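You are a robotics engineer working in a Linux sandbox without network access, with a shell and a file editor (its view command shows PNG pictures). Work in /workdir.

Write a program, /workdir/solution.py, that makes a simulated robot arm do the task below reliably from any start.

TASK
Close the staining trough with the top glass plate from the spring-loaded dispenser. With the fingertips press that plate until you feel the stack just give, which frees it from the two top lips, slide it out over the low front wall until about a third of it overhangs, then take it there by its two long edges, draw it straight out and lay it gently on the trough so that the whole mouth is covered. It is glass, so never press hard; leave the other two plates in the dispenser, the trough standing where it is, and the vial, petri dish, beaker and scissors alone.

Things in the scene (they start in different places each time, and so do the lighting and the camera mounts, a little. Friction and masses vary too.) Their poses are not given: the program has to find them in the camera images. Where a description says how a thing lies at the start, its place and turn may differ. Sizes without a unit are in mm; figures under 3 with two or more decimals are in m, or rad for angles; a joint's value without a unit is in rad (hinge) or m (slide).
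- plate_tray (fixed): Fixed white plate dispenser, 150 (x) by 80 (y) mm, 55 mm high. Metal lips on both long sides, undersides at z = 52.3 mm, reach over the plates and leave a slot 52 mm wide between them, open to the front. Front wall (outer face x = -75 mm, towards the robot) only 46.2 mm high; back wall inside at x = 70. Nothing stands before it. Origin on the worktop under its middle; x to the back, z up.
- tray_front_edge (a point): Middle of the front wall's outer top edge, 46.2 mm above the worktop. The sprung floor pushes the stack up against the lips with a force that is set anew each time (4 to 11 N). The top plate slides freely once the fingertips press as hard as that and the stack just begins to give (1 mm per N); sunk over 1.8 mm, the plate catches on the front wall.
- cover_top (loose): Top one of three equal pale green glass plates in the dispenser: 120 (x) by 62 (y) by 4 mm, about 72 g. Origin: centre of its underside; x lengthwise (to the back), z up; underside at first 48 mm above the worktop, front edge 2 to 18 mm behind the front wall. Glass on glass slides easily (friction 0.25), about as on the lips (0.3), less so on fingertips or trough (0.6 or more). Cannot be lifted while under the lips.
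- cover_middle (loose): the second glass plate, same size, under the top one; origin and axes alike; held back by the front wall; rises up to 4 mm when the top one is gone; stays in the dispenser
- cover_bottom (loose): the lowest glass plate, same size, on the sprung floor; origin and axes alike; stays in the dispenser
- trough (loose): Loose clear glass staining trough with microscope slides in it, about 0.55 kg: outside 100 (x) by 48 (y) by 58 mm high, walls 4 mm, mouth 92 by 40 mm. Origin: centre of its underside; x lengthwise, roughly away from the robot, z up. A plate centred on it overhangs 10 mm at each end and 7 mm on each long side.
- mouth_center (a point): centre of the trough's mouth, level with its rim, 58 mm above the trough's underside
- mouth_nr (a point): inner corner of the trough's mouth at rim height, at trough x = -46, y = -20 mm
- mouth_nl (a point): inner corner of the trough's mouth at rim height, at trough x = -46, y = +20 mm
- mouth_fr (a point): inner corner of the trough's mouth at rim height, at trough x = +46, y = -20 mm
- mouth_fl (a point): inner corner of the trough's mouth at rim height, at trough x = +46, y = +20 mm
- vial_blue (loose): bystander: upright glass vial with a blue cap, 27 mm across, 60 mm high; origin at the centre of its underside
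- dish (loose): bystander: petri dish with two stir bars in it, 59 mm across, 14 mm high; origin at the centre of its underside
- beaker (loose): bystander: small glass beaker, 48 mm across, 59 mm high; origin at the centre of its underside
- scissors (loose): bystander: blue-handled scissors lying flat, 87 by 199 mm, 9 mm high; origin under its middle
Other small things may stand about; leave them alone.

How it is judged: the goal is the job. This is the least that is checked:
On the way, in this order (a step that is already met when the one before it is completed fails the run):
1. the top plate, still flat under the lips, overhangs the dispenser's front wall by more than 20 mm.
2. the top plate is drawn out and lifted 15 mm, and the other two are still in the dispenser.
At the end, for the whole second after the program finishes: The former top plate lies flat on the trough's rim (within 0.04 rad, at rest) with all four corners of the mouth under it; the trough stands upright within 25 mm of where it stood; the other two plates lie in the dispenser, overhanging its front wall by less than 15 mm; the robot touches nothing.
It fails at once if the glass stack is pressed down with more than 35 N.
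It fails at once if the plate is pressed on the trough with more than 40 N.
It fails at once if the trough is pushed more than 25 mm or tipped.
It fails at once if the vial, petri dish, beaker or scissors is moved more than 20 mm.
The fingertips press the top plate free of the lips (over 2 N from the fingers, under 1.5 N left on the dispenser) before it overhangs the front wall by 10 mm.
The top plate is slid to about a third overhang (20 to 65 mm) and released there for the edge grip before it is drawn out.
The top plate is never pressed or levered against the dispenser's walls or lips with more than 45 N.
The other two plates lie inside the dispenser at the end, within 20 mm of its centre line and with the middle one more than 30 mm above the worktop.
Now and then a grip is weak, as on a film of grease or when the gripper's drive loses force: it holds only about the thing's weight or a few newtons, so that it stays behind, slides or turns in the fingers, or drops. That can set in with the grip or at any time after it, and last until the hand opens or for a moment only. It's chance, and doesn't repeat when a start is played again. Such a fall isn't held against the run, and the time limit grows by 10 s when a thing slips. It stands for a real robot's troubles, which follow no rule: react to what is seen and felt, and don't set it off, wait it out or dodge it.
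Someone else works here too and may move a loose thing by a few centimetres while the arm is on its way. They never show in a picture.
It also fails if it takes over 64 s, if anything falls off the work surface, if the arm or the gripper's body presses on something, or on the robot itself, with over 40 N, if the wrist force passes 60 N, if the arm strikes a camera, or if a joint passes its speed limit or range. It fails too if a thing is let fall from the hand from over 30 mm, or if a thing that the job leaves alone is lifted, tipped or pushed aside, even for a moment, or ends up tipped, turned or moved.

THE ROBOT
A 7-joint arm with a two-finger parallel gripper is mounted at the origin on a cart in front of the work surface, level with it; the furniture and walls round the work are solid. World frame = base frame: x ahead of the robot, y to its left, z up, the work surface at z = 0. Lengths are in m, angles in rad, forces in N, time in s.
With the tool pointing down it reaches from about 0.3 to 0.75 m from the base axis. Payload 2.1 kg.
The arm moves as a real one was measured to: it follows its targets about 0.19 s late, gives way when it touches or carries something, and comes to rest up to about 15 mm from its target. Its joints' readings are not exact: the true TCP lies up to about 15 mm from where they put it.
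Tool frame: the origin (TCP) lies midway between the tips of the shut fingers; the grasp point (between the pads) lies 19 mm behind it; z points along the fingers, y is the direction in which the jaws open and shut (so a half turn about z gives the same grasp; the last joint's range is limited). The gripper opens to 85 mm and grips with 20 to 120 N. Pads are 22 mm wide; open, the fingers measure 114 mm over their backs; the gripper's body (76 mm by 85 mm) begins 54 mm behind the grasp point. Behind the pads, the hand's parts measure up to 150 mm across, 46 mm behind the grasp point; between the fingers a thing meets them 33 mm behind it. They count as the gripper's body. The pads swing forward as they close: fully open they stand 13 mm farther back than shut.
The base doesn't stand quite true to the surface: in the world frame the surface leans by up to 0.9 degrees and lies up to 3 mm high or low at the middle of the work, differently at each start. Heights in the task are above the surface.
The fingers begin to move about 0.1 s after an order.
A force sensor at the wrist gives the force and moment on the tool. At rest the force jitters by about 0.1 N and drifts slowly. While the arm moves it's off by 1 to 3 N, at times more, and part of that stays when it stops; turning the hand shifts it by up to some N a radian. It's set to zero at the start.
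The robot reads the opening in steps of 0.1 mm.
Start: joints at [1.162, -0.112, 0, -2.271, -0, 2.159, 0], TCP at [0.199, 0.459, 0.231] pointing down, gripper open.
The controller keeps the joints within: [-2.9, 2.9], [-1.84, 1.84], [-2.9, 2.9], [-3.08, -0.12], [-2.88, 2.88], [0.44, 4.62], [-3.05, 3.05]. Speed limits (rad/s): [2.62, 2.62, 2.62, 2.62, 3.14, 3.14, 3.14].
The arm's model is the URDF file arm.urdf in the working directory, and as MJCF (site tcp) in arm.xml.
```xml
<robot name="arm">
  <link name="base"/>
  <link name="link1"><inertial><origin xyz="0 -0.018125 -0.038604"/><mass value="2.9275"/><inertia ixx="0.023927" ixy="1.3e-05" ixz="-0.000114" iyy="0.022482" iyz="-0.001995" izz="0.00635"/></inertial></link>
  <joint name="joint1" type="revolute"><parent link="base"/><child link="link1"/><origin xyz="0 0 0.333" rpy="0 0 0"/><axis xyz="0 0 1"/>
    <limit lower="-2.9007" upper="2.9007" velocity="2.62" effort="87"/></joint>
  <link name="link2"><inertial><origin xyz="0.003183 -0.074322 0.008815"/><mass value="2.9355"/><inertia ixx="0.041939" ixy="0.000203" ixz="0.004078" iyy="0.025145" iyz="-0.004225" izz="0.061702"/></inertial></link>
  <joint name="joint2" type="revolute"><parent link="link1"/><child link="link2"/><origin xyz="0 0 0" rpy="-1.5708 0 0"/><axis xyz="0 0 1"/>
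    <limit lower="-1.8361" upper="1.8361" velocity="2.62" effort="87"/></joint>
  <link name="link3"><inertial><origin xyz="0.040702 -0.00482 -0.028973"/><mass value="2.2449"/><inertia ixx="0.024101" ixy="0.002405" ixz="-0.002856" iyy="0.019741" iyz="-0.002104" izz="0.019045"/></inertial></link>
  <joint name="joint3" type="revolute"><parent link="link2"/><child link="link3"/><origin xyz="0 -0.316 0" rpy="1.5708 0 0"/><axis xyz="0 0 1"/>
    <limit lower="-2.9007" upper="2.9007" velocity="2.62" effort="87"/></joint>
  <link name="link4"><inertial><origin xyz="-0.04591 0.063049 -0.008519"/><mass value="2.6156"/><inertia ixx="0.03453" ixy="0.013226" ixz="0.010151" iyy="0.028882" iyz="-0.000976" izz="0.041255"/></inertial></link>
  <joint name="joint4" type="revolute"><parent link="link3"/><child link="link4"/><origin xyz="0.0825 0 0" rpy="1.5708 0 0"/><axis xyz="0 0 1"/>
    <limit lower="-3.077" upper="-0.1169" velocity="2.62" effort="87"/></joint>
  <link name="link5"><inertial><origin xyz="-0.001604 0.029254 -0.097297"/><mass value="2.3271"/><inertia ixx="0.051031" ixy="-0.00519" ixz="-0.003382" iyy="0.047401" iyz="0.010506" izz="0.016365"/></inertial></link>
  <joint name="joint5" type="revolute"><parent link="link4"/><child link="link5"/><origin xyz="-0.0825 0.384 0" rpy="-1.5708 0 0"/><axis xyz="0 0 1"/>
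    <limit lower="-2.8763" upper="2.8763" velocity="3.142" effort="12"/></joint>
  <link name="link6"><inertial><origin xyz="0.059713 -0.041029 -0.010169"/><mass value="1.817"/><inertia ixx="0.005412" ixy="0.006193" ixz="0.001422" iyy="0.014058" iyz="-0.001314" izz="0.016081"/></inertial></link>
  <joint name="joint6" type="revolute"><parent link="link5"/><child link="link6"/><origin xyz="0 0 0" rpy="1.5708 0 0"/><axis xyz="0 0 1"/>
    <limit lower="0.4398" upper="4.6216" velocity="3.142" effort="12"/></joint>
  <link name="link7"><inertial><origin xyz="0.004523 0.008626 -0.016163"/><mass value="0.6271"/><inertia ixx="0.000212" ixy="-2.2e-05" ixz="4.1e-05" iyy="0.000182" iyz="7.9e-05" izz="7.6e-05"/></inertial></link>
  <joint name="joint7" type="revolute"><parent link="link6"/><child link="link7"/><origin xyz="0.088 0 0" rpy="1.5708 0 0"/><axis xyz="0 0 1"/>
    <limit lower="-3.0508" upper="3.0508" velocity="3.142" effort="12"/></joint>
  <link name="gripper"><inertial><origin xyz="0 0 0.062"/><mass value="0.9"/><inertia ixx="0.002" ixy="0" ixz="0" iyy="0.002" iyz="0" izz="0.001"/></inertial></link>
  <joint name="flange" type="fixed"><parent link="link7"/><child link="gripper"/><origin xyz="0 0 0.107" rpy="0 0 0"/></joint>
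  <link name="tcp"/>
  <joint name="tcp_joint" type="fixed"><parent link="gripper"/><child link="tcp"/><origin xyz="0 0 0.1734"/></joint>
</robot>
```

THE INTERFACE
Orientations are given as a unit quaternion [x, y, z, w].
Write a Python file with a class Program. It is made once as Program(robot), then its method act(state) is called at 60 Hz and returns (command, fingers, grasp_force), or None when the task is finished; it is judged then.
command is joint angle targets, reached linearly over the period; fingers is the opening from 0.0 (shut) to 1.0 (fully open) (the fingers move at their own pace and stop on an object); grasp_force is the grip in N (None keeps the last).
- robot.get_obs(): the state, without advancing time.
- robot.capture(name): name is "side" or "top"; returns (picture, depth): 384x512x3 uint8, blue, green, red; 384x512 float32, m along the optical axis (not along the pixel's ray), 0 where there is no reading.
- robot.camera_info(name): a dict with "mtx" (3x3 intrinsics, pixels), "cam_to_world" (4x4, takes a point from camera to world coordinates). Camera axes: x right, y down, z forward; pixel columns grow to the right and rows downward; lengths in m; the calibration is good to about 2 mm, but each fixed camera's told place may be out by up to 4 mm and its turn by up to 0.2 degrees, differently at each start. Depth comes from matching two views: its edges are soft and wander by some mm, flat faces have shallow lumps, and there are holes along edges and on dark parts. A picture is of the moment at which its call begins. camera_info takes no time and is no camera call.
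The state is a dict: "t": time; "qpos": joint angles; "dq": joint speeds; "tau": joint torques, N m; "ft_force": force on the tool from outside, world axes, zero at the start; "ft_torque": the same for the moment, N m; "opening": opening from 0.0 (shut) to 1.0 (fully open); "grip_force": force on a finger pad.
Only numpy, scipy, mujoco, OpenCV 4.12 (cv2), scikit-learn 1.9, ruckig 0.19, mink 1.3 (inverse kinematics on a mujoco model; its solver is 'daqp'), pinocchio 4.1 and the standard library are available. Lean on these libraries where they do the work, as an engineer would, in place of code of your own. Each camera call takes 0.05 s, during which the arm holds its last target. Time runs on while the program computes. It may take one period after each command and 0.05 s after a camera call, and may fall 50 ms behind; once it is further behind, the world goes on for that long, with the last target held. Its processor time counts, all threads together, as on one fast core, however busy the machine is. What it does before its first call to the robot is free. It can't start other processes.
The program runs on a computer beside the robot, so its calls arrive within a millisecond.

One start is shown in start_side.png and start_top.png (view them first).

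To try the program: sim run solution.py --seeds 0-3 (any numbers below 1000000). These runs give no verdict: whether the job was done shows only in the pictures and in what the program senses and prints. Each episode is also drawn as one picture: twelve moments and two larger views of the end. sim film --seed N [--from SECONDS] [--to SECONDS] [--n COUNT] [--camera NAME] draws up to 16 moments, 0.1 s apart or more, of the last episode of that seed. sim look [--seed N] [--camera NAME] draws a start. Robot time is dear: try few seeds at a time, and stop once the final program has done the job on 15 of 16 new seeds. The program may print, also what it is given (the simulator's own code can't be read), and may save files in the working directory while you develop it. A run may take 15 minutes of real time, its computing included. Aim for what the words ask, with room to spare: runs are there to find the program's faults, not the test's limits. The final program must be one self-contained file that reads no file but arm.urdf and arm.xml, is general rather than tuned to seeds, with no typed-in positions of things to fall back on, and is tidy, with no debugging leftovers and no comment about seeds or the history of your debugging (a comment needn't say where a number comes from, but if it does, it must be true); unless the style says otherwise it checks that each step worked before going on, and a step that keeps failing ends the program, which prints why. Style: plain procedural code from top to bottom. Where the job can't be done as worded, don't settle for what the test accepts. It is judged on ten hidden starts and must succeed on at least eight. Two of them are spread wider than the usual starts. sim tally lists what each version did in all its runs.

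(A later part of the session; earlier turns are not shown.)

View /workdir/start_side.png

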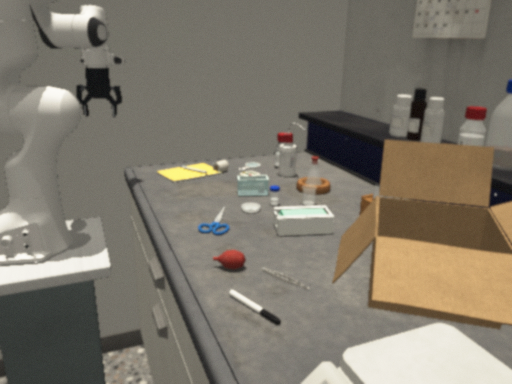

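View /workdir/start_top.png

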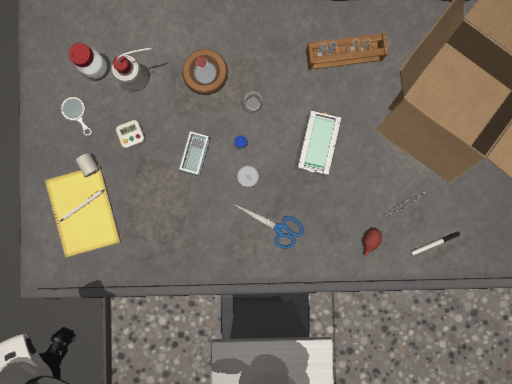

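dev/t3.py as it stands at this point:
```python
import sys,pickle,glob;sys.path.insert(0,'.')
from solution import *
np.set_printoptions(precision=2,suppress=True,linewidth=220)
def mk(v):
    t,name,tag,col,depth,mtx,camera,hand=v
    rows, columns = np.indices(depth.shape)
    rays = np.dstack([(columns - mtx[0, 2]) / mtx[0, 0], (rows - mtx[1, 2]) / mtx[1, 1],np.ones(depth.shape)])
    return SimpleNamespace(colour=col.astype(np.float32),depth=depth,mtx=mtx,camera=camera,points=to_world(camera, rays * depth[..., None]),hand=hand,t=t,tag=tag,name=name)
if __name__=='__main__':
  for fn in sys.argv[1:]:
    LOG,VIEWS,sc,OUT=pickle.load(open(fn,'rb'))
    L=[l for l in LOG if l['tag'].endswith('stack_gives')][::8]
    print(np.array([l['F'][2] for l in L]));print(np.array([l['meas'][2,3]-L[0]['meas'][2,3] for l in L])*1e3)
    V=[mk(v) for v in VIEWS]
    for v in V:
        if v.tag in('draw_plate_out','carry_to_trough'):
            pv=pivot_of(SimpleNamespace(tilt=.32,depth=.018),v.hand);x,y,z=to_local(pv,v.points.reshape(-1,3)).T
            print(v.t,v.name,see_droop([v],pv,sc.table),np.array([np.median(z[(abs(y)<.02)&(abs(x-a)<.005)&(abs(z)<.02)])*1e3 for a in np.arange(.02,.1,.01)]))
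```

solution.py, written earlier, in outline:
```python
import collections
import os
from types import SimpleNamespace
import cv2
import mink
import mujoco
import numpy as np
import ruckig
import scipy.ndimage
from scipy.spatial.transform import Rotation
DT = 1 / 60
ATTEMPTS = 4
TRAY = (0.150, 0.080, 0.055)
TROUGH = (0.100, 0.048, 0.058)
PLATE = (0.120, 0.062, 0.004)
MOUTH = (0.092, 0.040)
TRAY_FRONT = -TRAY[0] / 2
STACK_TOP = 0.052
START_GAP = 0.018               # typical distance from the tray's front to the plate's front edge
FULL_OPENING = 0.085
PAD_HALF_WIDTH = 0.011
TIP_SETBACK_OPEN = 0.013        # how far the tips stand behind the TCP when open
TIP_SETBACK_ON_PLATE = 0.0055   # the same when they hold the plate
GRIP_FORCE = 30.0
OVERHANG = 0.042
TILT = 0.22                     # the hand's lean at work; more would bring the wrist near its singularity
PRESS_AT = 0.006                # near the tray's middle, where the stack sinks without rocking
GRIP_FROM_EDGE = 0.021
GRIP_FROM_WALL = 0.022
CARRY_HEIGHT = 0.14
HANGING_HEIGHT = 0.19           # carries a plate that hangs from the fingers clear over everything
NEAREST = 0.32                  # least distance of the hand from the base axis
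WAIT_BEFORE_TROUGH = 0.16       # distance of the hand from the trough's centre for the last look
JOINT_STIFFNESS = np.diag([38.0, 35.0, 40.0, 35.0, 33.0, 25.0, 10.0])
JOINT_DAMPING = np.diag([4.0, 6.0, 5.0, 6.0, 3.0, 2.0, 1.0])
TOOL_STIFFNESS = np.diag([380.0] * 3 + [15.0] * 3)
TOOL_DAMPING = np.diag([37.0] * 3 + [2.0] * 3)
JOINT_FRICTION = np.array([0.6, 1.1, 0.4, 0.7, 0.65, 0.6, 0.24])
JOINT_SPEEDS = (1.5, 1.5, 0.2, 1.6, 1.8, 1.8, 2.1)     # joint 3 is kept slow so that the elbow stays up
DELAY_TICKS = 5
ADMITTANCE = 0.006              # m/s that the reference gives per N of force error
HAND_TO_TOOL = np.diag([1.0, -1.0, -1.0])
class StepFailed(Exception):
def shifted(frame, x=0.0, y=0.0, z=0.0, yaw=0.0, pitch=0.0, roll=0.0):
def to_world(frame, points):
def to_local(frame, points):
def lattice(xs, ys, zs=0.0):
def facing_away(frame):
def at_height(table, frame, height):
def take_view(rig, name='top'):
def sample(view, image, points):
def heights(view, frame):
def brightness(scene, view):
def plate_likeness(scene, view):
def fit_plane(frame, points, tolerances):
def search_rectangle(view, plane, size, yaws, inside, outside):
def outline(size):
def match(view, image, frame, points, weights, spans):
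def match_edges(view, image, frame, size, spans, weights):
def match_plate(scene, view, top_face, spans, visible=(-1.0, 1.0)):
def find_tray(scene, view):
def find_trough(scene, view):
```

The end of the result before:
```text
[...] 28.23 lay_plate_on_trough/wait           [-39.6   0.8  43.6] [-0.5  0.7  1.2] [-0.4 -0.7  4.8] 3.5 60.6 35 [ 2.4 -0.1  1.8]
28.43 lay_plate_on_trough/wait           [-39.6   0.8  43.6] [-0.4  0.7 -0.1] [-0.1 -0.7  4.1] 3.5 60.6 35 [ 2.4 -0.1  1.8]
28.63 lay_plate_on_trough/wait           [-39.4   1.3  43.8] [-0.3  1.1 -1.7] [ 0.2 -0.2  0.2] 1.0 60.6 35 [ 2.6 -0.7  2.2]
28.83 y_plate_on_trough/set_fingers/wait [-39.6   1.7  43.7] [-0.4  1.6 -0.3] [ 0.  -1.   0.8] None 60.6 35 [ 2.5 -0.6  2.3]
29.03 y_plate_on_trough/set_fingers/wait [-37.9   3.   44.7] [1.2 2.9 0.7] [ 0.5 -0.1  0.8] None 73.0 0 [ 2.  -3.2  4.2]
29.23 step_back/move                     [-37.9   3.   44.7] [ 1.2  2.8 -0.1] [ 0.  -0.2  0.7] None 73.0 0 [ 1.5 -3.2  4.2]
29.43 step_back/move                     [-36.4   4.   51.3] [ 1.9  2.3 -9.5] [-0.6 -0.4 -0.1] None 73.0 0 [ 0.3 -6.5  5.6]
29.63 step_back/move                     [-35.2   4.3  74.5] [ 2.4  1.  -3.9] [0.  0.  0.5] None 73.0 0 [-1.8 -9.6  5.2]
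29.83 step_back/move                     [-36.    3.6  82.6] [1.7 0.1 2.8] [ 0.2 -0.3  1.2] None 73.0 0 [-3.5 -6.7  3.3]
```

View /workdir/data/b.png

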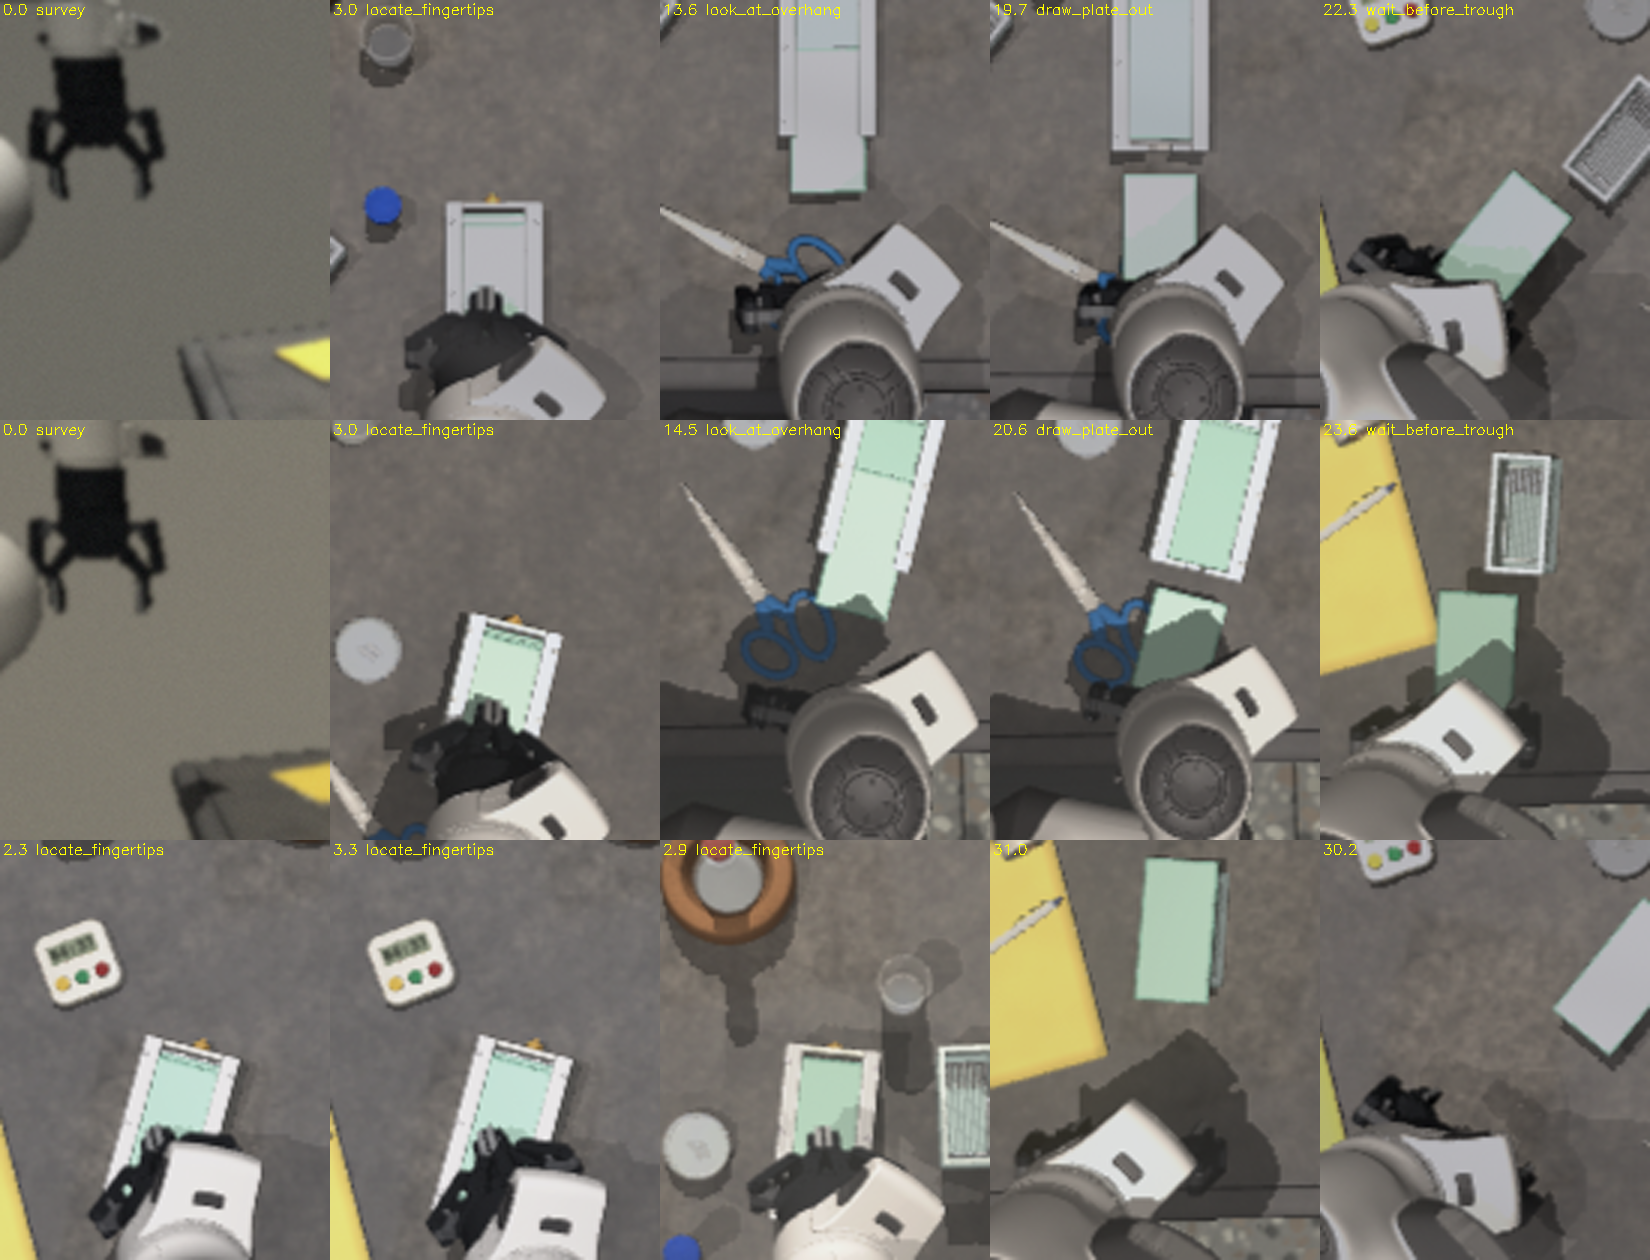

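```bash
cd /workdir; cat > dev/t11.py <<'E'
import pickle,sys,glob,time;sys.path.insert(0,'.');sys.path.insert(0,'dev')
from solution import *
import solution as S
from t3 import mk
np.set_printoptions(precision=1,suppress=True,linewidth=200)
f=S.match
def w(*a):
    r=f(*a);print('%.2f'%r[1],end=' ');return r
S.match=w
ims=[]
for fn in sorted(glob.glob('data/w_*')):
  LOG,VIEWS,sc,OUT=pickle.load(open(fn,'rb'));o=[]
  for v in VIEWS:
    if v[2]=='locate_fingertips':
        v=mk(v);e=see_fingertips(sc,v,v.hand)
        ratio=brightness(sc,v)/(brightness(sc,sc.first_view)+.01)
        g=to_world(v.hand,lattice(0,np.linspace(-.03,.03,25),np.linspace(-.02,.05,25)))[None]
        print(fn,None if e is None else e*1e3,np.round(np.percentile(sample(v,ratio,g),[3,10,25])*100), v.colour.max(),sc.table_colour)
        if e is not None:
            h=v.hand.copy();h[:3,3]+=e;g=lattice(np.linspace(.025,-.03,220),np.linspace(.03,-.03,240)).reshape(220,240,3)
            lv=at_height(sc.table,h,to_local(sc.table,h[:3,3])[2]);im=sample(v,v.colour,to_world(lv,g)).astype(np.uint8);cv2.circle(im,(120,100),3,(0,0,255),-1);cv2.line(im,(80,64),(160,64),(0,0,255));ims.append(im)
while len(ims)%6:ims.append(ims[0]*0)
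cv2.imwrite('data/a.png',np.vstack([np.hstack(ims[i:i+6]) for i in range(0,len(ims),6)]))
E
python dev/t11.py
```

View /workdir/data/a.png

```text
0.82 data/w_494_117.pkl [-18.   -0.8  -0.1] [22. 34. 72.] 237.0 [100.  104.  109.5]
0.81 data/w_516_-101.pkl [-6.1 10.5  0. ] [14. 15. 25.] 234.0 [ 96.5 102.  107. ]
0.82 data/w_547_279.pkl None [14. 18. 36.] 232.0 [109. 110. 113.]
0.79 data/w_547_279.pkl [-11.4   2.9  -0.1] [14. 16. 29.] 232.5 [109. 110. 113.]
0.88 data/w_564_-16.pkl [-13.8   9.2   0. ] [20. 26. 58.] 188.0 [101.  104.5 110. ]
0.82 data/w_570_110.pkl [-15.4  -1.1  -0.1] [24. 30. 54.] 236.0 [ 96.   98.  101.5]
0.68 data/w_574_250.pkl [-12.1  -1.7   0.1] [24. 25. 39.] 190.0 [ 96.5  98.5 103. ]
0.87 data/w_587_190.pkl [-7.9  3.2  0. ] [13. 16. 24.] 244.0 [103.5 110.  116. ]
0.75 data/w_589_-138.pkl [-8.5  4.  -0.1] [13. 14. 23.] 249.0 [102.5 105.5 110.5]
0.91 data/w_612_-130.pkl [-11.    7.6   0.1] [12. 14. 37.] 223.0 [102.  109.5 118. ]
0.88 data/w_612_183.pkl [-11.9   0.3   0.1] [13. 15. 35.] 231.0 [103.5 114.5 124. ]
0.89 data/w_625_-64.pkl [-13.3  10.6   0.2] [17. 23. 49.] 238.0 [ 95.5 104.5 111. ]
0.79 data/w_625_259.pkl [-15.3   0.5   0.2] [15. 22. 49.] 222.0 [108.  114.5 120. ]
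0.61 data/w_626_68.pkl [-17.    1.5   0.2] [30. 36. 62.] 243.0 [108.5 115.  121. ]
0.78 data/w_647_162.pkl [-11.9   3.6   0.1] [24. 25. 37.] 246.0 [105.  111.  118.5]
0.88 data/w_672_-71.pkl [-5.6  8.2  0. ] [12. 14. 16.] 221.5 [103.  109.  114.5]
0.90 data/w_673_81.pkl [-8.5  3.8  0. ] [15. 17. 22.] 251.0 [102. 107. 112.]
0.77 data/w_684_-195.pkl [-6.6  8.1  0. ] [10. 13. 20.] 209.0 [ 92.5  97.  101.5]
```

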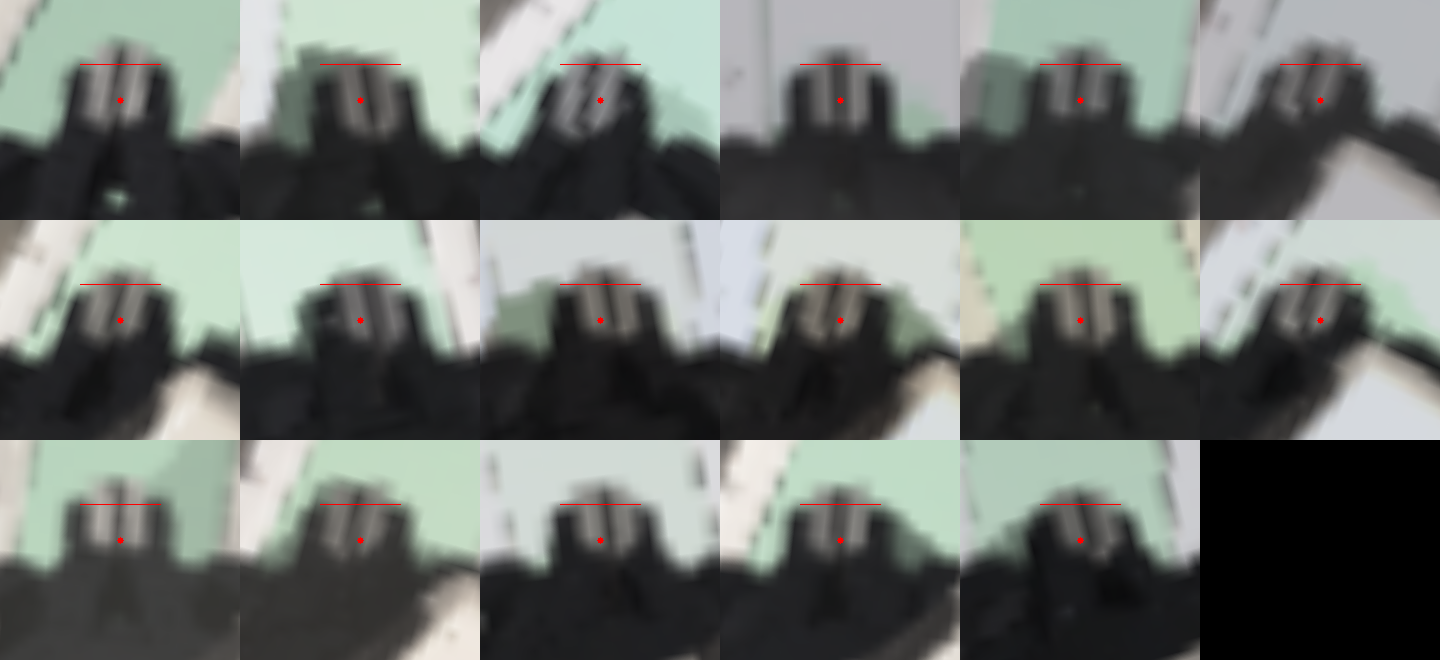

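```bash
cd /workdir && cat -n solution.py | sed -n 1,420p
```

```bash
cd /workdir && cat -n solution.py | sed -n 420,900p
```

```bash
cd /workdir && cat dev/t11.py dev/e1.py dev/emu.py dev/w.py; ls data pics | head -100; sim tally
```

```text
     1	"""Slide the top glass plate out of the dispenser and lay it on the staining trough.
     2	
     3	The steps are generators that yield one arm command per period; do_job() runs them in order.
     4	Poses are 4x4 frames in the world as the top camera sees it. The hand's frame has its origin
     5	at the TCP, z up along the hand, and y along the jaws. The hand works leaning back towards the
     6	robot, so that the top camera can see the fingertips and the plate.
     7	"""
     8	import collections
     9	import os
    10	from types import SimpleNamespace
    11	
    12	import cv2
    13	import mink
    14	import mujoco
    15	import numpy as np
    16	import ruckig
    17	import scipy.ndimage
    18	from scipy.spatial.transform import Rotation
    19	
    20	DT = 1 / 60
    21	ATTEMPTS = 4
    22	
    23	# The things: length, width, height.
    24	TRAY = (0.150, 0.080, 0.055)
    25	TROUGH = (0.100, 0.048, 0.058)
    26	PLATE = (0.120, 0.062, 0.004)
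    27	MOUTH = (0.092, 0.040)
    28	TRAY_FRONT = -TRAY[0] / 2
    29	STACK_TOP = 0.052
    30	START_GAP = 0.018               # typical distance from the tray's front to the plate's front edge
    31	
    32	# The hand.
    33	FULL_OPENING = 0.085
    34	PAD_HALF_WIDTH = 0.011
    35	TIP_SETBACK_OPEN = 0.013        # how far the tips stand behind the TCP when open
    36	TIP_SETBACK_ON_PLATE = 0.0055   # the same when they hold the plate
    37	GRIP_FORCE = 30.0
    38	
    39	# The plan.
    40	OVERHANG = 0.042
    41	TILT = 0.22                     # the hand's lean at work; more would bring the wrist near its singularity
    42	PRESS_AT = 0.006                # near the tray's middle, where the stack sinks without rocking
    43	GRIP_FROM_EDGE = 0.021
    44	GRIP_FROM_WALL = 0.022
    45	CARRY_HEIGHT = 0.14
    46	HANGING_HEIGHT = 0.19           # carries a plate that hangs from the fingers clear over everything
    47	NEAREST = 0.32                  # least distance of the hand from the base axis
    48	WAIT_BEFORE_TROUGH = 0.16       # distance of the hand from the trough's centre for the last look
    49	
    50	# Approximate model of the arm's own servo, used to make up for its lag and friction.
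    51	JOINT_STIFFNESS = np.diag([38.0, 35.0, 40.0, 35.0, 33.0, 25.0, 10.0])
    52	JOINT_DAMPING = np.diag([4.0, 6.0, 5.0, 6.0, 3.0, 2.0, 1.0])
    53	TOOL_STIFFNESS = np.diag([380.0] * 3 + [15.0] * 3)
    54	TOOL_DAMPING = np.diag([37.0] * 3 + [2.0] * 3)
    55	JOINT_FRICTION = np.array([0.6, 1.1, 0.4, 0.7, 0.65, 0.6, 0.24])
    56	JOINT_SPEEDS = (1.5, 1.5, 0.2, 1.6, 1.8, 1.8, 2.1)     # joint 3 is kept slow so that the elbow stays up
    57	DELAY_TICKS = 5
    58	ADMITTANCE = 0.006              # m/s that the reference gives per N of force error
    59	HAND_TO_TOOL = np.diag([1.0, -1.0, -1.0])
    60	
    61	
    62	class StepFailed(Exception):
    63	    """A step cannot be completed; the message says why."""
    64	
    65	
    66	# ---------------------------------------------------------------- Frames
    67	
    68	def shifted(frame, x=0.0, y=0.0, z=0.0, yaw=0.0, pitch=0.0, roll=0.0):
    69	    """The frame moved along its own axes and then turned. Positive pitch lowers its x axis."""
    70	    step = np.eye(4)
    71	    step[:3, :3] = Rotation.from_euler('ZYX', [yaw, pitch, roll]).as_matrix()
    72	    step[:3, 3] = x, y, z
    73	    return frame @ step
    74	
    75	
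    76	def to_world(frame, points):
    77	    return np.asarray(points) @ frame[:3, :3].T + frame[:3, 3]
    78	
    79	
    80	def to_local(frame, points):
    81	    return (np.asarray(points) - frame[:3, 3]) @ frame[:3, :3]
    82	
    83	
    84	def lattice(xs, ys, zs=0.0):
    85	    return np.stack(np.meshgrid(xs, ys, zs, indexing='ij'), -1).reshape(-1, 3)
    86	
    87	
    88	def facing_away(frame):
    89	    """The frame, given half a turn if its x axis points back at the robot."""
    90	    return frame if frame[:2, 0] @ frame[:2, 3] > 0 else shifted(frame, yaw=np.pi)
    91	
    92	
    93	def at_height(table, frame, height):
    94	    """The frame laid level at a height above the worktop."""
    95	    local = np.linalg.solve(table, frame)
    96	    return shifted(table, local[0, 3], local[1, 3], height, np.arctan2(local[1, 0], local[0, 0]))
    97	
    98	
    99	# ---------------------------------------------------------------- Seeing
   100	
   101	def take_view(rig, name='top'):
   102	    """Two frames averaged: colour, depth (NaN in holes), and each pixel's world point."""
   103	    pictures, depths = zip(*(rig.robot.capture(name) for _ in range(2)))
   104	    info = rig.robot.camera_info(name)
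   105	    readings = np.count_nonzero(depths, axis=0)
   106	    depth = np.where(readings > 0, np.sum(depths, axis=0) / np.maximum(readings, 1), np.nan)
   107	    mtx, camera = info['mtx'], info['cam_to_world']
   108	    rows, columns = np.indices(depth.shape)
   109	    rays = np.dstack([(columns - mtx[0, 2]) / mtx[0, 0], (rows - mtx[1, 2]) / mtx[1, 1],
   110	                      np.ones(depth.shape)])
   111	    return SimpleNamespace(colour=np.mean(pictures, axis=0, dtype=np.float32), depth=depth, mtx=mtx,
   112	                           camera=camera, points=to_world(camera, rays * depth[..., None]))
   113	
   114	
   115	def sample(view, image, points):
   116	    """Values of an image of this view at an (n, m, 3) array of world points."""
   117	    pixels = to_local(view.camera, points) @ view.mtx.T
   118	    pixels = (pixels[..., :2] / pixels[..., 2:]).astype(np.float32)
   119	    return cv2.remap(image.astype(np.float32), pixels, None, cv2.INTER_LINEAR)
   120	
   121	
   122	def heights(view, frame):
   123	    """Each pixel's height above the frame's xy plane, with small holes filled."""
   124	    height = np.nan_to_num(to_local(frame, view.points)[..., 2], nan=-1.0).astype(np.float32)
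   125	    return np.where(height == -1.0, cv2.dilate(height, np.ones((3, 3))), height)
   126	
   127	
   128	def brightness(scene, view):
   129	    """Each pixel's brightness as a multiple of the worktop's."""
   130	    return (view.colour / scene.table_colour).mean(axis=2)
   131	
   132	
   133	def plate_likeness(scene, view):
   134	    """0 for the worktop, up to 1 for pale green; a plate in shadow or in glare gets about half."""
   135	    blue, green, red = np.moveaxis(view.colour / scene.table_colour, 2, 0)
   136	    greenness = (green + 0.05) / (np.maximum(blue, red) + 0.05) - 1
   137	    return (np.clip((brightness(scene, view) - 1.1) / 0.6, 0, 1)
   138	            + np.clip((greenness - 0.02) / 0.09, 0, 1)) / 2
   139	
   140	
   141	def fit_plane(frame, points, tolerances):
   142	    """The frame raised and tilted into the plane through most of the points."""
   143	    local = to_local(frame, points)
   144	    terms = np.c_[local[:, :2], np.ones(len(local))]
   145	    keep = np.ones(len(local), bool)
   146	    for tolerance in tolerances:
   147	        plane = np.linalg.lstsq(terms[keep], local[keep, 2], rcond=None)[0]
   148	        keep = abs(terms @ plane - local[:, 2]) < tolerance
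   149	    return shifted(frame, z=plane[2], pitch=-np.arctan(plane[0]), roll=np.arctan(plane[1]))
   150	
   151	
   152	def search_rectangle(view, plane, size, yaws, inside, outside):
   153	    """Coarse search of the arm's reach for the rectangle with most `inside` in it and least
   154	    `outside` round it. Returns its frame on the plane and its score."""
   155	    cell = 0.004
   156	    steps = np.arange(-0.52, 0.52, cell)
   157	    length, width = round(size[0] / cell) | 1, round(size[1] / cell) | 1
   158	    grid = lattice(steps, steps).reshape(len(steps), len(steps), 3)
   159	    best, best_score = None, -np.inf
   160	    for yaw in yaws:
   161	        turned = shifted(plane, x=0.5, yaw=yaw)
   162	        points = to_world(turned, grid)
   163	        filled, around = np.moveaxis(sample(view, np.dstack([inside, outside]), points), 2, 0)
   164	        ring = (cv2.boxFilter(around, -1, (width + 8, length + 8), normalize=False)
   165	                - cv2.boxFilter(around, -1, (width + 2, length + 2), normalize=False))
   166	        score = cv2.blur(filled, (width, length)) - ring / (6 * (width + length + 10))
   167	        score[(points[..., 0] < 0.25) | (np.hypot(points[..., 0], points[..., 1]) > 0.82)] = -np.inf
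   168	        peak = np.unravel_index(score.argmax(), score.shape)
   169	        if score[peak] > best_score:
   170	            best, best_score = shifted(turned, *grid[peak]), score[peak]
   171	    return best, best_score
   172	
   173	
   174	def outline(size):
   175	    """Points along a rectangle's edges, and the outward normal at each."""
   176	    xs, ys = (np.linspace(-side / 2, side / 2, round(side / 0.004))[1:-1] for side in size[:2])
   177	    edges = [(lattice(xs, sign * size[1] / 2), (0, sign, 0)) for sign in (-1, 1)]
   178	    edges += [(lattice(sign * size[0] / 2, ys), (sign, 0, 0)) for sign in (-1, 1)]
   179	    return (np.vstack([points for points, _ in edges]),
   180	            np.vstack([np.tile(normal, (len(points), 1)) for points, normal in edges]))
   181	
   182	
   183	def match(view, image, frame, points, weights, spans):
   184	    """Shift the frame by up to spans = (x, y, yaw) so that the weighted sum of the image at its
   185	    points is largest. Returns the frame and that sum."""
   186	    steps = np.array([0.002, 0.002, 0.025])
   187	    counts = np.ceil(np.array(spans) / steps)
   188	    for _ in range(3):
   189	        moves = lattice(*(np.arange(-n, n + 1) * step for n, step in zip(counts, steps)))
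   190	        cos, sin = np.cos(moves[:, 2:]), np.sin(moves[:, 2:])
   191	        x, y, z = points.T
   192	        local = np.dstack([moves[:, :1] + cos * x - sin * y, moves[:, 1:2] + sin * x + cos * y,
   193	                           np.tile(z, (len(moves), 1))])
   194	        scores = sample(view, image, to_world(frame, local)) @ weights
   195	        best = moves[scores.argmax()]
   196	        frame = shifted(frame, best[0], best[1], yaw=best[2])
   197	        steps, counts = steps / 2.5, np.minimum(counts, 2)
   198	    return frame, scores.max()
   199	
   200	
   201	def match_edges(view, image, frame, size, spans, weights):
   202	    """Match a rectangle that is brighter than its surroundings, with a weight per outline point."""
   203	    points, normals = outline(size)
   204	    used = weights > 0
   205	    points, normals, weights = points[used], normals[used], weights[used] / weights.sum()
   206	    return match(view, image, frame, np.vstack([points - 0.002 * normals, points + 0.002 * normals]),
   207	                 np.r_[weights, -weights], spans)
   208	
   209	
   210	def match_plate(scene, view, top_face, spans, visible=(-1.0, 1.0)):
   211	    """Match the part of the plate's top face whose x lies in the visible range."""
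   212	    level = np.clip(1.5 - abs(heights(view, top_face)) / 0.02, 0, 1)
   213	    x = outline(PLATE)[0][:, 0]
   214	    weights = ((x > visible[0]) & (x < visible[1])).astype(float)
   215	    return match_edges(view, plate_likeness(scene, view) + 0.5 * level, top_face, PLATE, spans, weights)
   216	
   217	
   218	def find_tray(scene, view):
   219	    height = heights(view, scene.table)
   220	    top, fill = search_rectangle(view, shifted(scene.table, z=TRAY[2]), TRAY, np.arange(-1.0, 1.01, 0.1),
   221	                                 (height > 0.04) & (height < 0.068), height > 0.022)
   222	    points, normals = outline(TRAY)
   223	    wall_shows = normals @ to_local(top, view.camera[:3, 3]) > 0.1
   224	    weights = np.where(wall_shows | (normals[:, 0] < 0), 0.3, 1.0)
   225	    top, contrast = match_edges(view, brightness(scene, view), top, TRAY, (0.01, 0.01, 0.12), weights)
   226	    if fill < 0.6 or contrast < 0.3:
   227	        raise StepFailed('the dispenser is not to be seen')
   228	    return shifted(top, z=-TRAY[2])
   229	
   230	
   231	def find_trough(scene, view):
   232	    """The trough's frame, or None. Depth shows little more than its walls; its bright rim confirms it."""
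   233	    def footprint(frame, size, margin):
   234	        return (abs(to_local(frame, view.points)[..., :2]) < np.array(size[:2]) / 2 + margin).all(axis=2)
   235	
   236	    height = heights(view, scene.table)
   237	    walls = (height > 0.02) & (height < 0.068) & ~footprint(scene.tray, TRAY, 0.01)
   238	    walls &= cv2.dilate(height, np.ones((5, 5))) < 0.09
   239	    points, normals = outline(TROUGH)
   240	    points = np.vstack([points + offset * normals for offset in (-0.002, 0.002, -0.006)])
   241	    weights = np.repeat([1.0, -0.5, -0.5], len(normals)) / len(normals)
   242	    for _ in range(3):
   243	        filled = scipy.ndimage.binary_fill_holes(cv2.morphologyEx(np.uint8(walls), cv2.MORPH_CLOSE, np.ones((7, 7))))
   244	        top, _ = search_rectangle(view, shifted(scene.table, z=TROUGH[2]), TROUGH, np.arange(-1.56, 1.56, 0.12),
   245	                                  filled, walls)
   246	        top, contrast = match(view, brightness(scene, view), top, points, weights, (0.012, 0.01, 0.15))
   247	        if contrast > 0.33:
   248	            return facing_away(shifted(top, z=-TROUGH[2]))
   249	        walls &= ~footprint(top, TROUGH, 0.0)
   250	    return None
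   251	
   252	
   253	def survey(rig):
   254	    """Find the worktop, the dispenser and the trough while the arm is still out of the way."""
   255	    view = take_view(rig)
   256	    x, y, z = np.moveaxis(view.points, 2, 0)
   257	    flat = (x > 0.33) & (x < 0.85) & (abs(y) < 0.45) & (abs(z) < 0.025)
   258	    scene = SimpleNamespace(first_view=view, side_view=take_view(rig, 'side'),
   259	                            table_colour=np.median(view.colour[flat], axis=0),
   260	                            table=fit_plane(np.eye(4), view.points[flat][::8], (0.01, 0.006, 0.004, 0.004)))
   261	    scene.tray = find_tray(scene, view)
   262	    scene.trough = find_trough(scene, view)
   263	    if scene.trough is None:
   264	        raise StepFailed('the trough is not to be seen')
   265	    return scene
   266	
   267	
   268	def see_fingertips(scene, view, hand):
   269	    """How far the shut fingertips, found by their black backs, are from the hand pose, or None."""
   270	    ratio = brightness(scene, view) / (brightness(scene, scene.first_view) + 0.01)
   271	    dark = np.clip((0.5 - ratio) / 0.25, 0, 1)
   272	    backs, along = [-0.011, -0.009, 0.009, 0.011], np.linspace(0.007, 0.016, 4)
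   273	    parts = [(lattice(PAD_HALF_WIDTH, backs, [0.012, 0.016]), 0.5),
   274	             (lattice(PAD_HALF_WIDTH, np.linspace(-0.012, 0.012, 7), [0.004, -0.001]), -0.5),
   275	             (lattice(0.004, backs, along), 0.5),
   276	             (lattice(0.004, [-0.019, -0.017, 0.017, 0.019], along), -0.5)]
   277	    level = at_height(scene.table, hand, to_local(scene.table, hand[:3, 3])[2])
   278	    points = to_local(level, to_world(hand, np.vstack([part for part, _ in parts])))
   279	    weights = np.concatenate([np.full(len(part), weight / len(part)) for part, weight in parts])
   280	    seen, contrast = match(view, dark, level, points, weights, (0.026, 0.022, 0))
   281	    hidden = sample(view, heights(view, seen), to_world(seen, points)[None]).max() > 0.08
   282	    return seen[:3, 3] - level[:3, 3] if contrast > 0.5 and not hidden else None
   283	
   284	
   285	def see_overhang(scene, view):
   286	    """How far the top plate sticks out over the front wall; 0 if none does."""
   287	    reach = np.arange(0.004, PLATE[0] + 0.01, 0.002)
   288	    strip = lattice(TRAY_FRONT - reach, np.linspace(-0.018, 0.018, 7), STACK_TOP).reshape(-1, 7, 3)
   289	    height = np.median(sample(view, heights(view, scene.table), to_world(scene.tray, strip)), axis=1)
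   290	    rough = reach[np.argmin((height > 0.028) & (height < 0.07))]
   291	    if rough < 0.012:
   292	        return 0.0
   293	    guess = shifted(scene.tray, x=TRAY_FRONT - rough + PLATE[0] / 2, z=STACK_TOP)
   294	    plate, contrast = match_plate(scene, view, guess, (0.01, 0.004, 0), (-1.0, rough - PLATE[0] / 2 - 0.004))
   295	    return TRAY_FRONT + PLATE[0] / 2 - to_local(scene.tray, plate[:3, 3])[0] if contrast > 0.3 else 0.0
   296	
   297	
   298	def see_droop(scene, views, pivot, length):
   299	    """The angle by which the held plate has turned down between the pads, from the first view that shows it."""
   300	    for view in views:
   301	        points = view.points.reshape(-1, 3)
   302	        x, y, z = to_local(pivot, points).T
   303	        near = (abs(y) < 0.026) & (abs(np.hypot(x, z) / length - 0.68) < 0.17) & (z < 0.02) & (x > -0.03)
   304	        near[near] = to_local(scene.table, points[near])[:, 2] > 0.022
   305	        if near.sum() > 40:
   306	            return np.median(np.arctan2(PLATE[2] / 2 - z[near], x[near]))
   307	    return np.pi / 2
   308	
   309	
   310	def trough_has_moved(rig, scene):
   311	    """Compare the space round the trough's walls with the side view taken when it was last found."""
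   312	    views = scene.side_view, take_view(rig, 'side')
   313	    points = np.array([to_local(scene.trough, view.points) for view in views])
   314	    near_walls = (abs(points - (0, 0, 0.024)) < (0.07, 0.045, 0.01)).all(axis=3).any(axis=0)
   315	    not_hidden = (points[..., 2] < 0.052).all(axis=0)
   316	    change = abs(views[1].depth - views[0].depth)[near_walls & not_hidden]
   317	    return len(change) > 50 and np.mean(change > 0.012) > 0.2
   318	
   319	
   320	def see_loose_plate(scene, view):
   321	    """The top face of the plate wherever it has come to lie, x away from the robot, or None."""
   322	    changed = np.abs(view.colour - scene.first_view.colour).max(axis=2) > 0.12 * scene.table_colour.mean()
   323	    fresh = changed & (plate_likeness(scene, view) > 0.35) & (heights(view, scene.table) < 0.09)
   324	    plane = shifted(scene.table, z=0.03)
   325	    rough, fill = search_rectangle(view, plane, PLATE, np.arange(-1.6, 1.6, 0.13), fresh, fresh)
   326	    if fill < 0.4:
   327	        return None
   328	    middle = lattice(np.linspace(-0.045, 0.045, 25), np.linspace(-0.02, 0.02, 12))
   329	    points = sample(view, view.points, to_world(rough, middle)[None])[0]
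   330	    points = points[np.isfinite(points).all(axis=1)]
   331	    rough[:3, 3] = np.median(points, axis=0)
   332	    rough = fit_plane(rough, points, (0.008, 0.005, 0.005))
   333	    if rough[:3, 2] @ scene.table[:3, 2] > np.cos(0.075):
   334	        rough = at_height(scene.table, rough, max(PLATE[2], to_local(scene.table, rough[:3, 3])[2]))
   335	    plate, _ = match_plate(scene, view, rough, (0.014, 0.012, 0.15))
   336	    return facing_away(plate)
   337	
   338	
   339	def clutter(scene, view):
   340	    """True where something stands or lies on the worktop."""
   341	    grey = brightness(scene, view).astype(np.float32)
   342	    tint = np.ptp(view.colour / scene.table_colour, axis=2)
   343	    thin = abs(grey - cv2.medianBlur(grey, 5)) > 0.15
   344	    raised_up = cv2.blur(heights(view, scene.table), (3, 3)) > 0.007
   345	    return raised_up | thin | (grey > 1.4) | (tint > 0.4)
   346	
   347	
   348	def trough_is_covered(rig, scene, view):
   349	    """Whether the plate lies level on the rim with the whole mouth under it."""
   350	    expected = shifted(scene.trough, z=TROUGH[2] + PLATE[2])
   351	    plate, contrast = match_plate(scene, view, expected, (0.02, 0.016, 0.15))
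   352	    ends = lattice(np.r_[-0.045:-0.02:6j, 0.02:0.045:6j], np.linspace(-0.018, 0.018, 8)).reshape(2, -1, 3)
   353	    level = abs(np.median(sample(view, heights(view, plate), to_world(plate, ends)), axis=1)).max() < 0.008
   354	    if contrast < 0.38 or not level or trough_has_moved(rig, scene):
   355	        return False
   356	    corners = lattice([-MOUTH[0] / 2, MOUTH[0] / 2], [-MOUTH[1] / 2, MOUTH[1] / 2], TROUGH[2])
   357	    margin = np.min(np.array(PLATE[:2]) / 2 - abs(to_local(plate, to_world(scene.trough, corners))[:, :2]))
   358	    print(f'The plate lies on the trough with {1000 * margin:.0f} mm to spare round the mouth.')
   359	    return margin > 0.002
   360	
   361	
   362	# ---------------------------------------------------------------- Moving
   363	
   364	def make_rig(robot):
   365	    """Everything that the arm's control loop keeps between periods."""
   366	    model = mujoco.MjModel.from_xml_path(os.path.join(os.path.dirname(os.path.abspath(__file__)), 'arm.xml'))
   367	    posture = mink.PostureTask(model, cost=[0, 0, 0.02, 0, 0.004, 0, 0])
   368	    posture.set_target(np.zeros(7))
   369	    limits = [mink.ConfigurationLimit(model, min_distance_from_limits=0.06),
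   370	              mink.VelocityLimit(model, {model.joint(i).name: JOINT_SPEEDS[i] for i in range(7)})]
   371	    rig = SimpleNamespace(
   372	        robot=robot, model=model, data=mujoco.MjData(model), ik=mink.Configuration(model), limits=limits,
   373	        task=mink.FrameTask('tcp', 'site', position_cost=1.0, orientation_cost=0.3), posture=posture,
   374	        speed=np.zeros(7), friction=np.zeros(7), integral=np.zeros(7),
   375	        forces=collections.deque(maxlen=12), force_zero=np.zeros(3),
   376	        offset=np.zeros(3),     # true TCP less the joints' TCP: outwards, sideways, up
   377	        fingers=1.0,
   378	        press=None,             # downward force to keep, in place of the height
   379	        firm_axis=None,         # direction in which the hand pulls against friction
   380	        drag=np.zeros(3),       # that friction, smoothed
   381	        soft_axes=[])           # directions in which the hand gives way
   382	    sense(rig, robot.get_obs())
   383	    rig.ik.update(rig.state['qpos'])
   384	    rig.sent = collections.deque([rig.ik.q.copy()] * (DELAY_TICKS + 1), DELAY_TICKS + 1)
   385	    rig.reference = pose_vector(rig.measured)
   386	    rig.home = rig.measured.copy()
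   387	    return rig
   388	
   389	
   390	def sense(rig, state):
   391	    rig.state = state
   392	    rig.data.qpos[:] = state['qpos']
   393	    mujoco.mj_forward(rig.model, rig.data)
   394	    rig.measured = np.eye(4)
   395	    rig.measured[:3, :3] = rig.data.site('tcp').xmat.reshape(3, 3) @ HAND_TO_TOOL
   396	    rig.measured[:3, 3] = rig.data.site('tcp').xpos
   397	    rig.forces.append(state['ft_force'])
   398	    rig.force = np.mean(list(rig.forces)[-4:], axis=0) - rig.force_zero
   399	
   400	
   401	def zero_force(rig):
   402	    rig.force_zero = np.mean(rig.forces, axis=0)
   403	    rig.force = np.zeros(3)
   404	
   405	
   406	def pose_vector(frame):
   407	    return np.r_[frame[:3, 3], Rotation.from_matrix(frame[:3, :3]).as_euler('ZYX')]
   408	
   409	
   410	def bearing(frame):
   411	    """The turn about the base axis that points at the frame."""
   412	    return Rotation.from_euler('z', np.arctan2(frame[1, 3], frame[0, 3]))
   413	
   414	
   415	def hand_pose(rig):
   416	    hand = rig.measured.copy()
   417	    hand[:3, 3] += bearing(hand).apply(rig.offset)
   418	    return hand
   419	
   420
```

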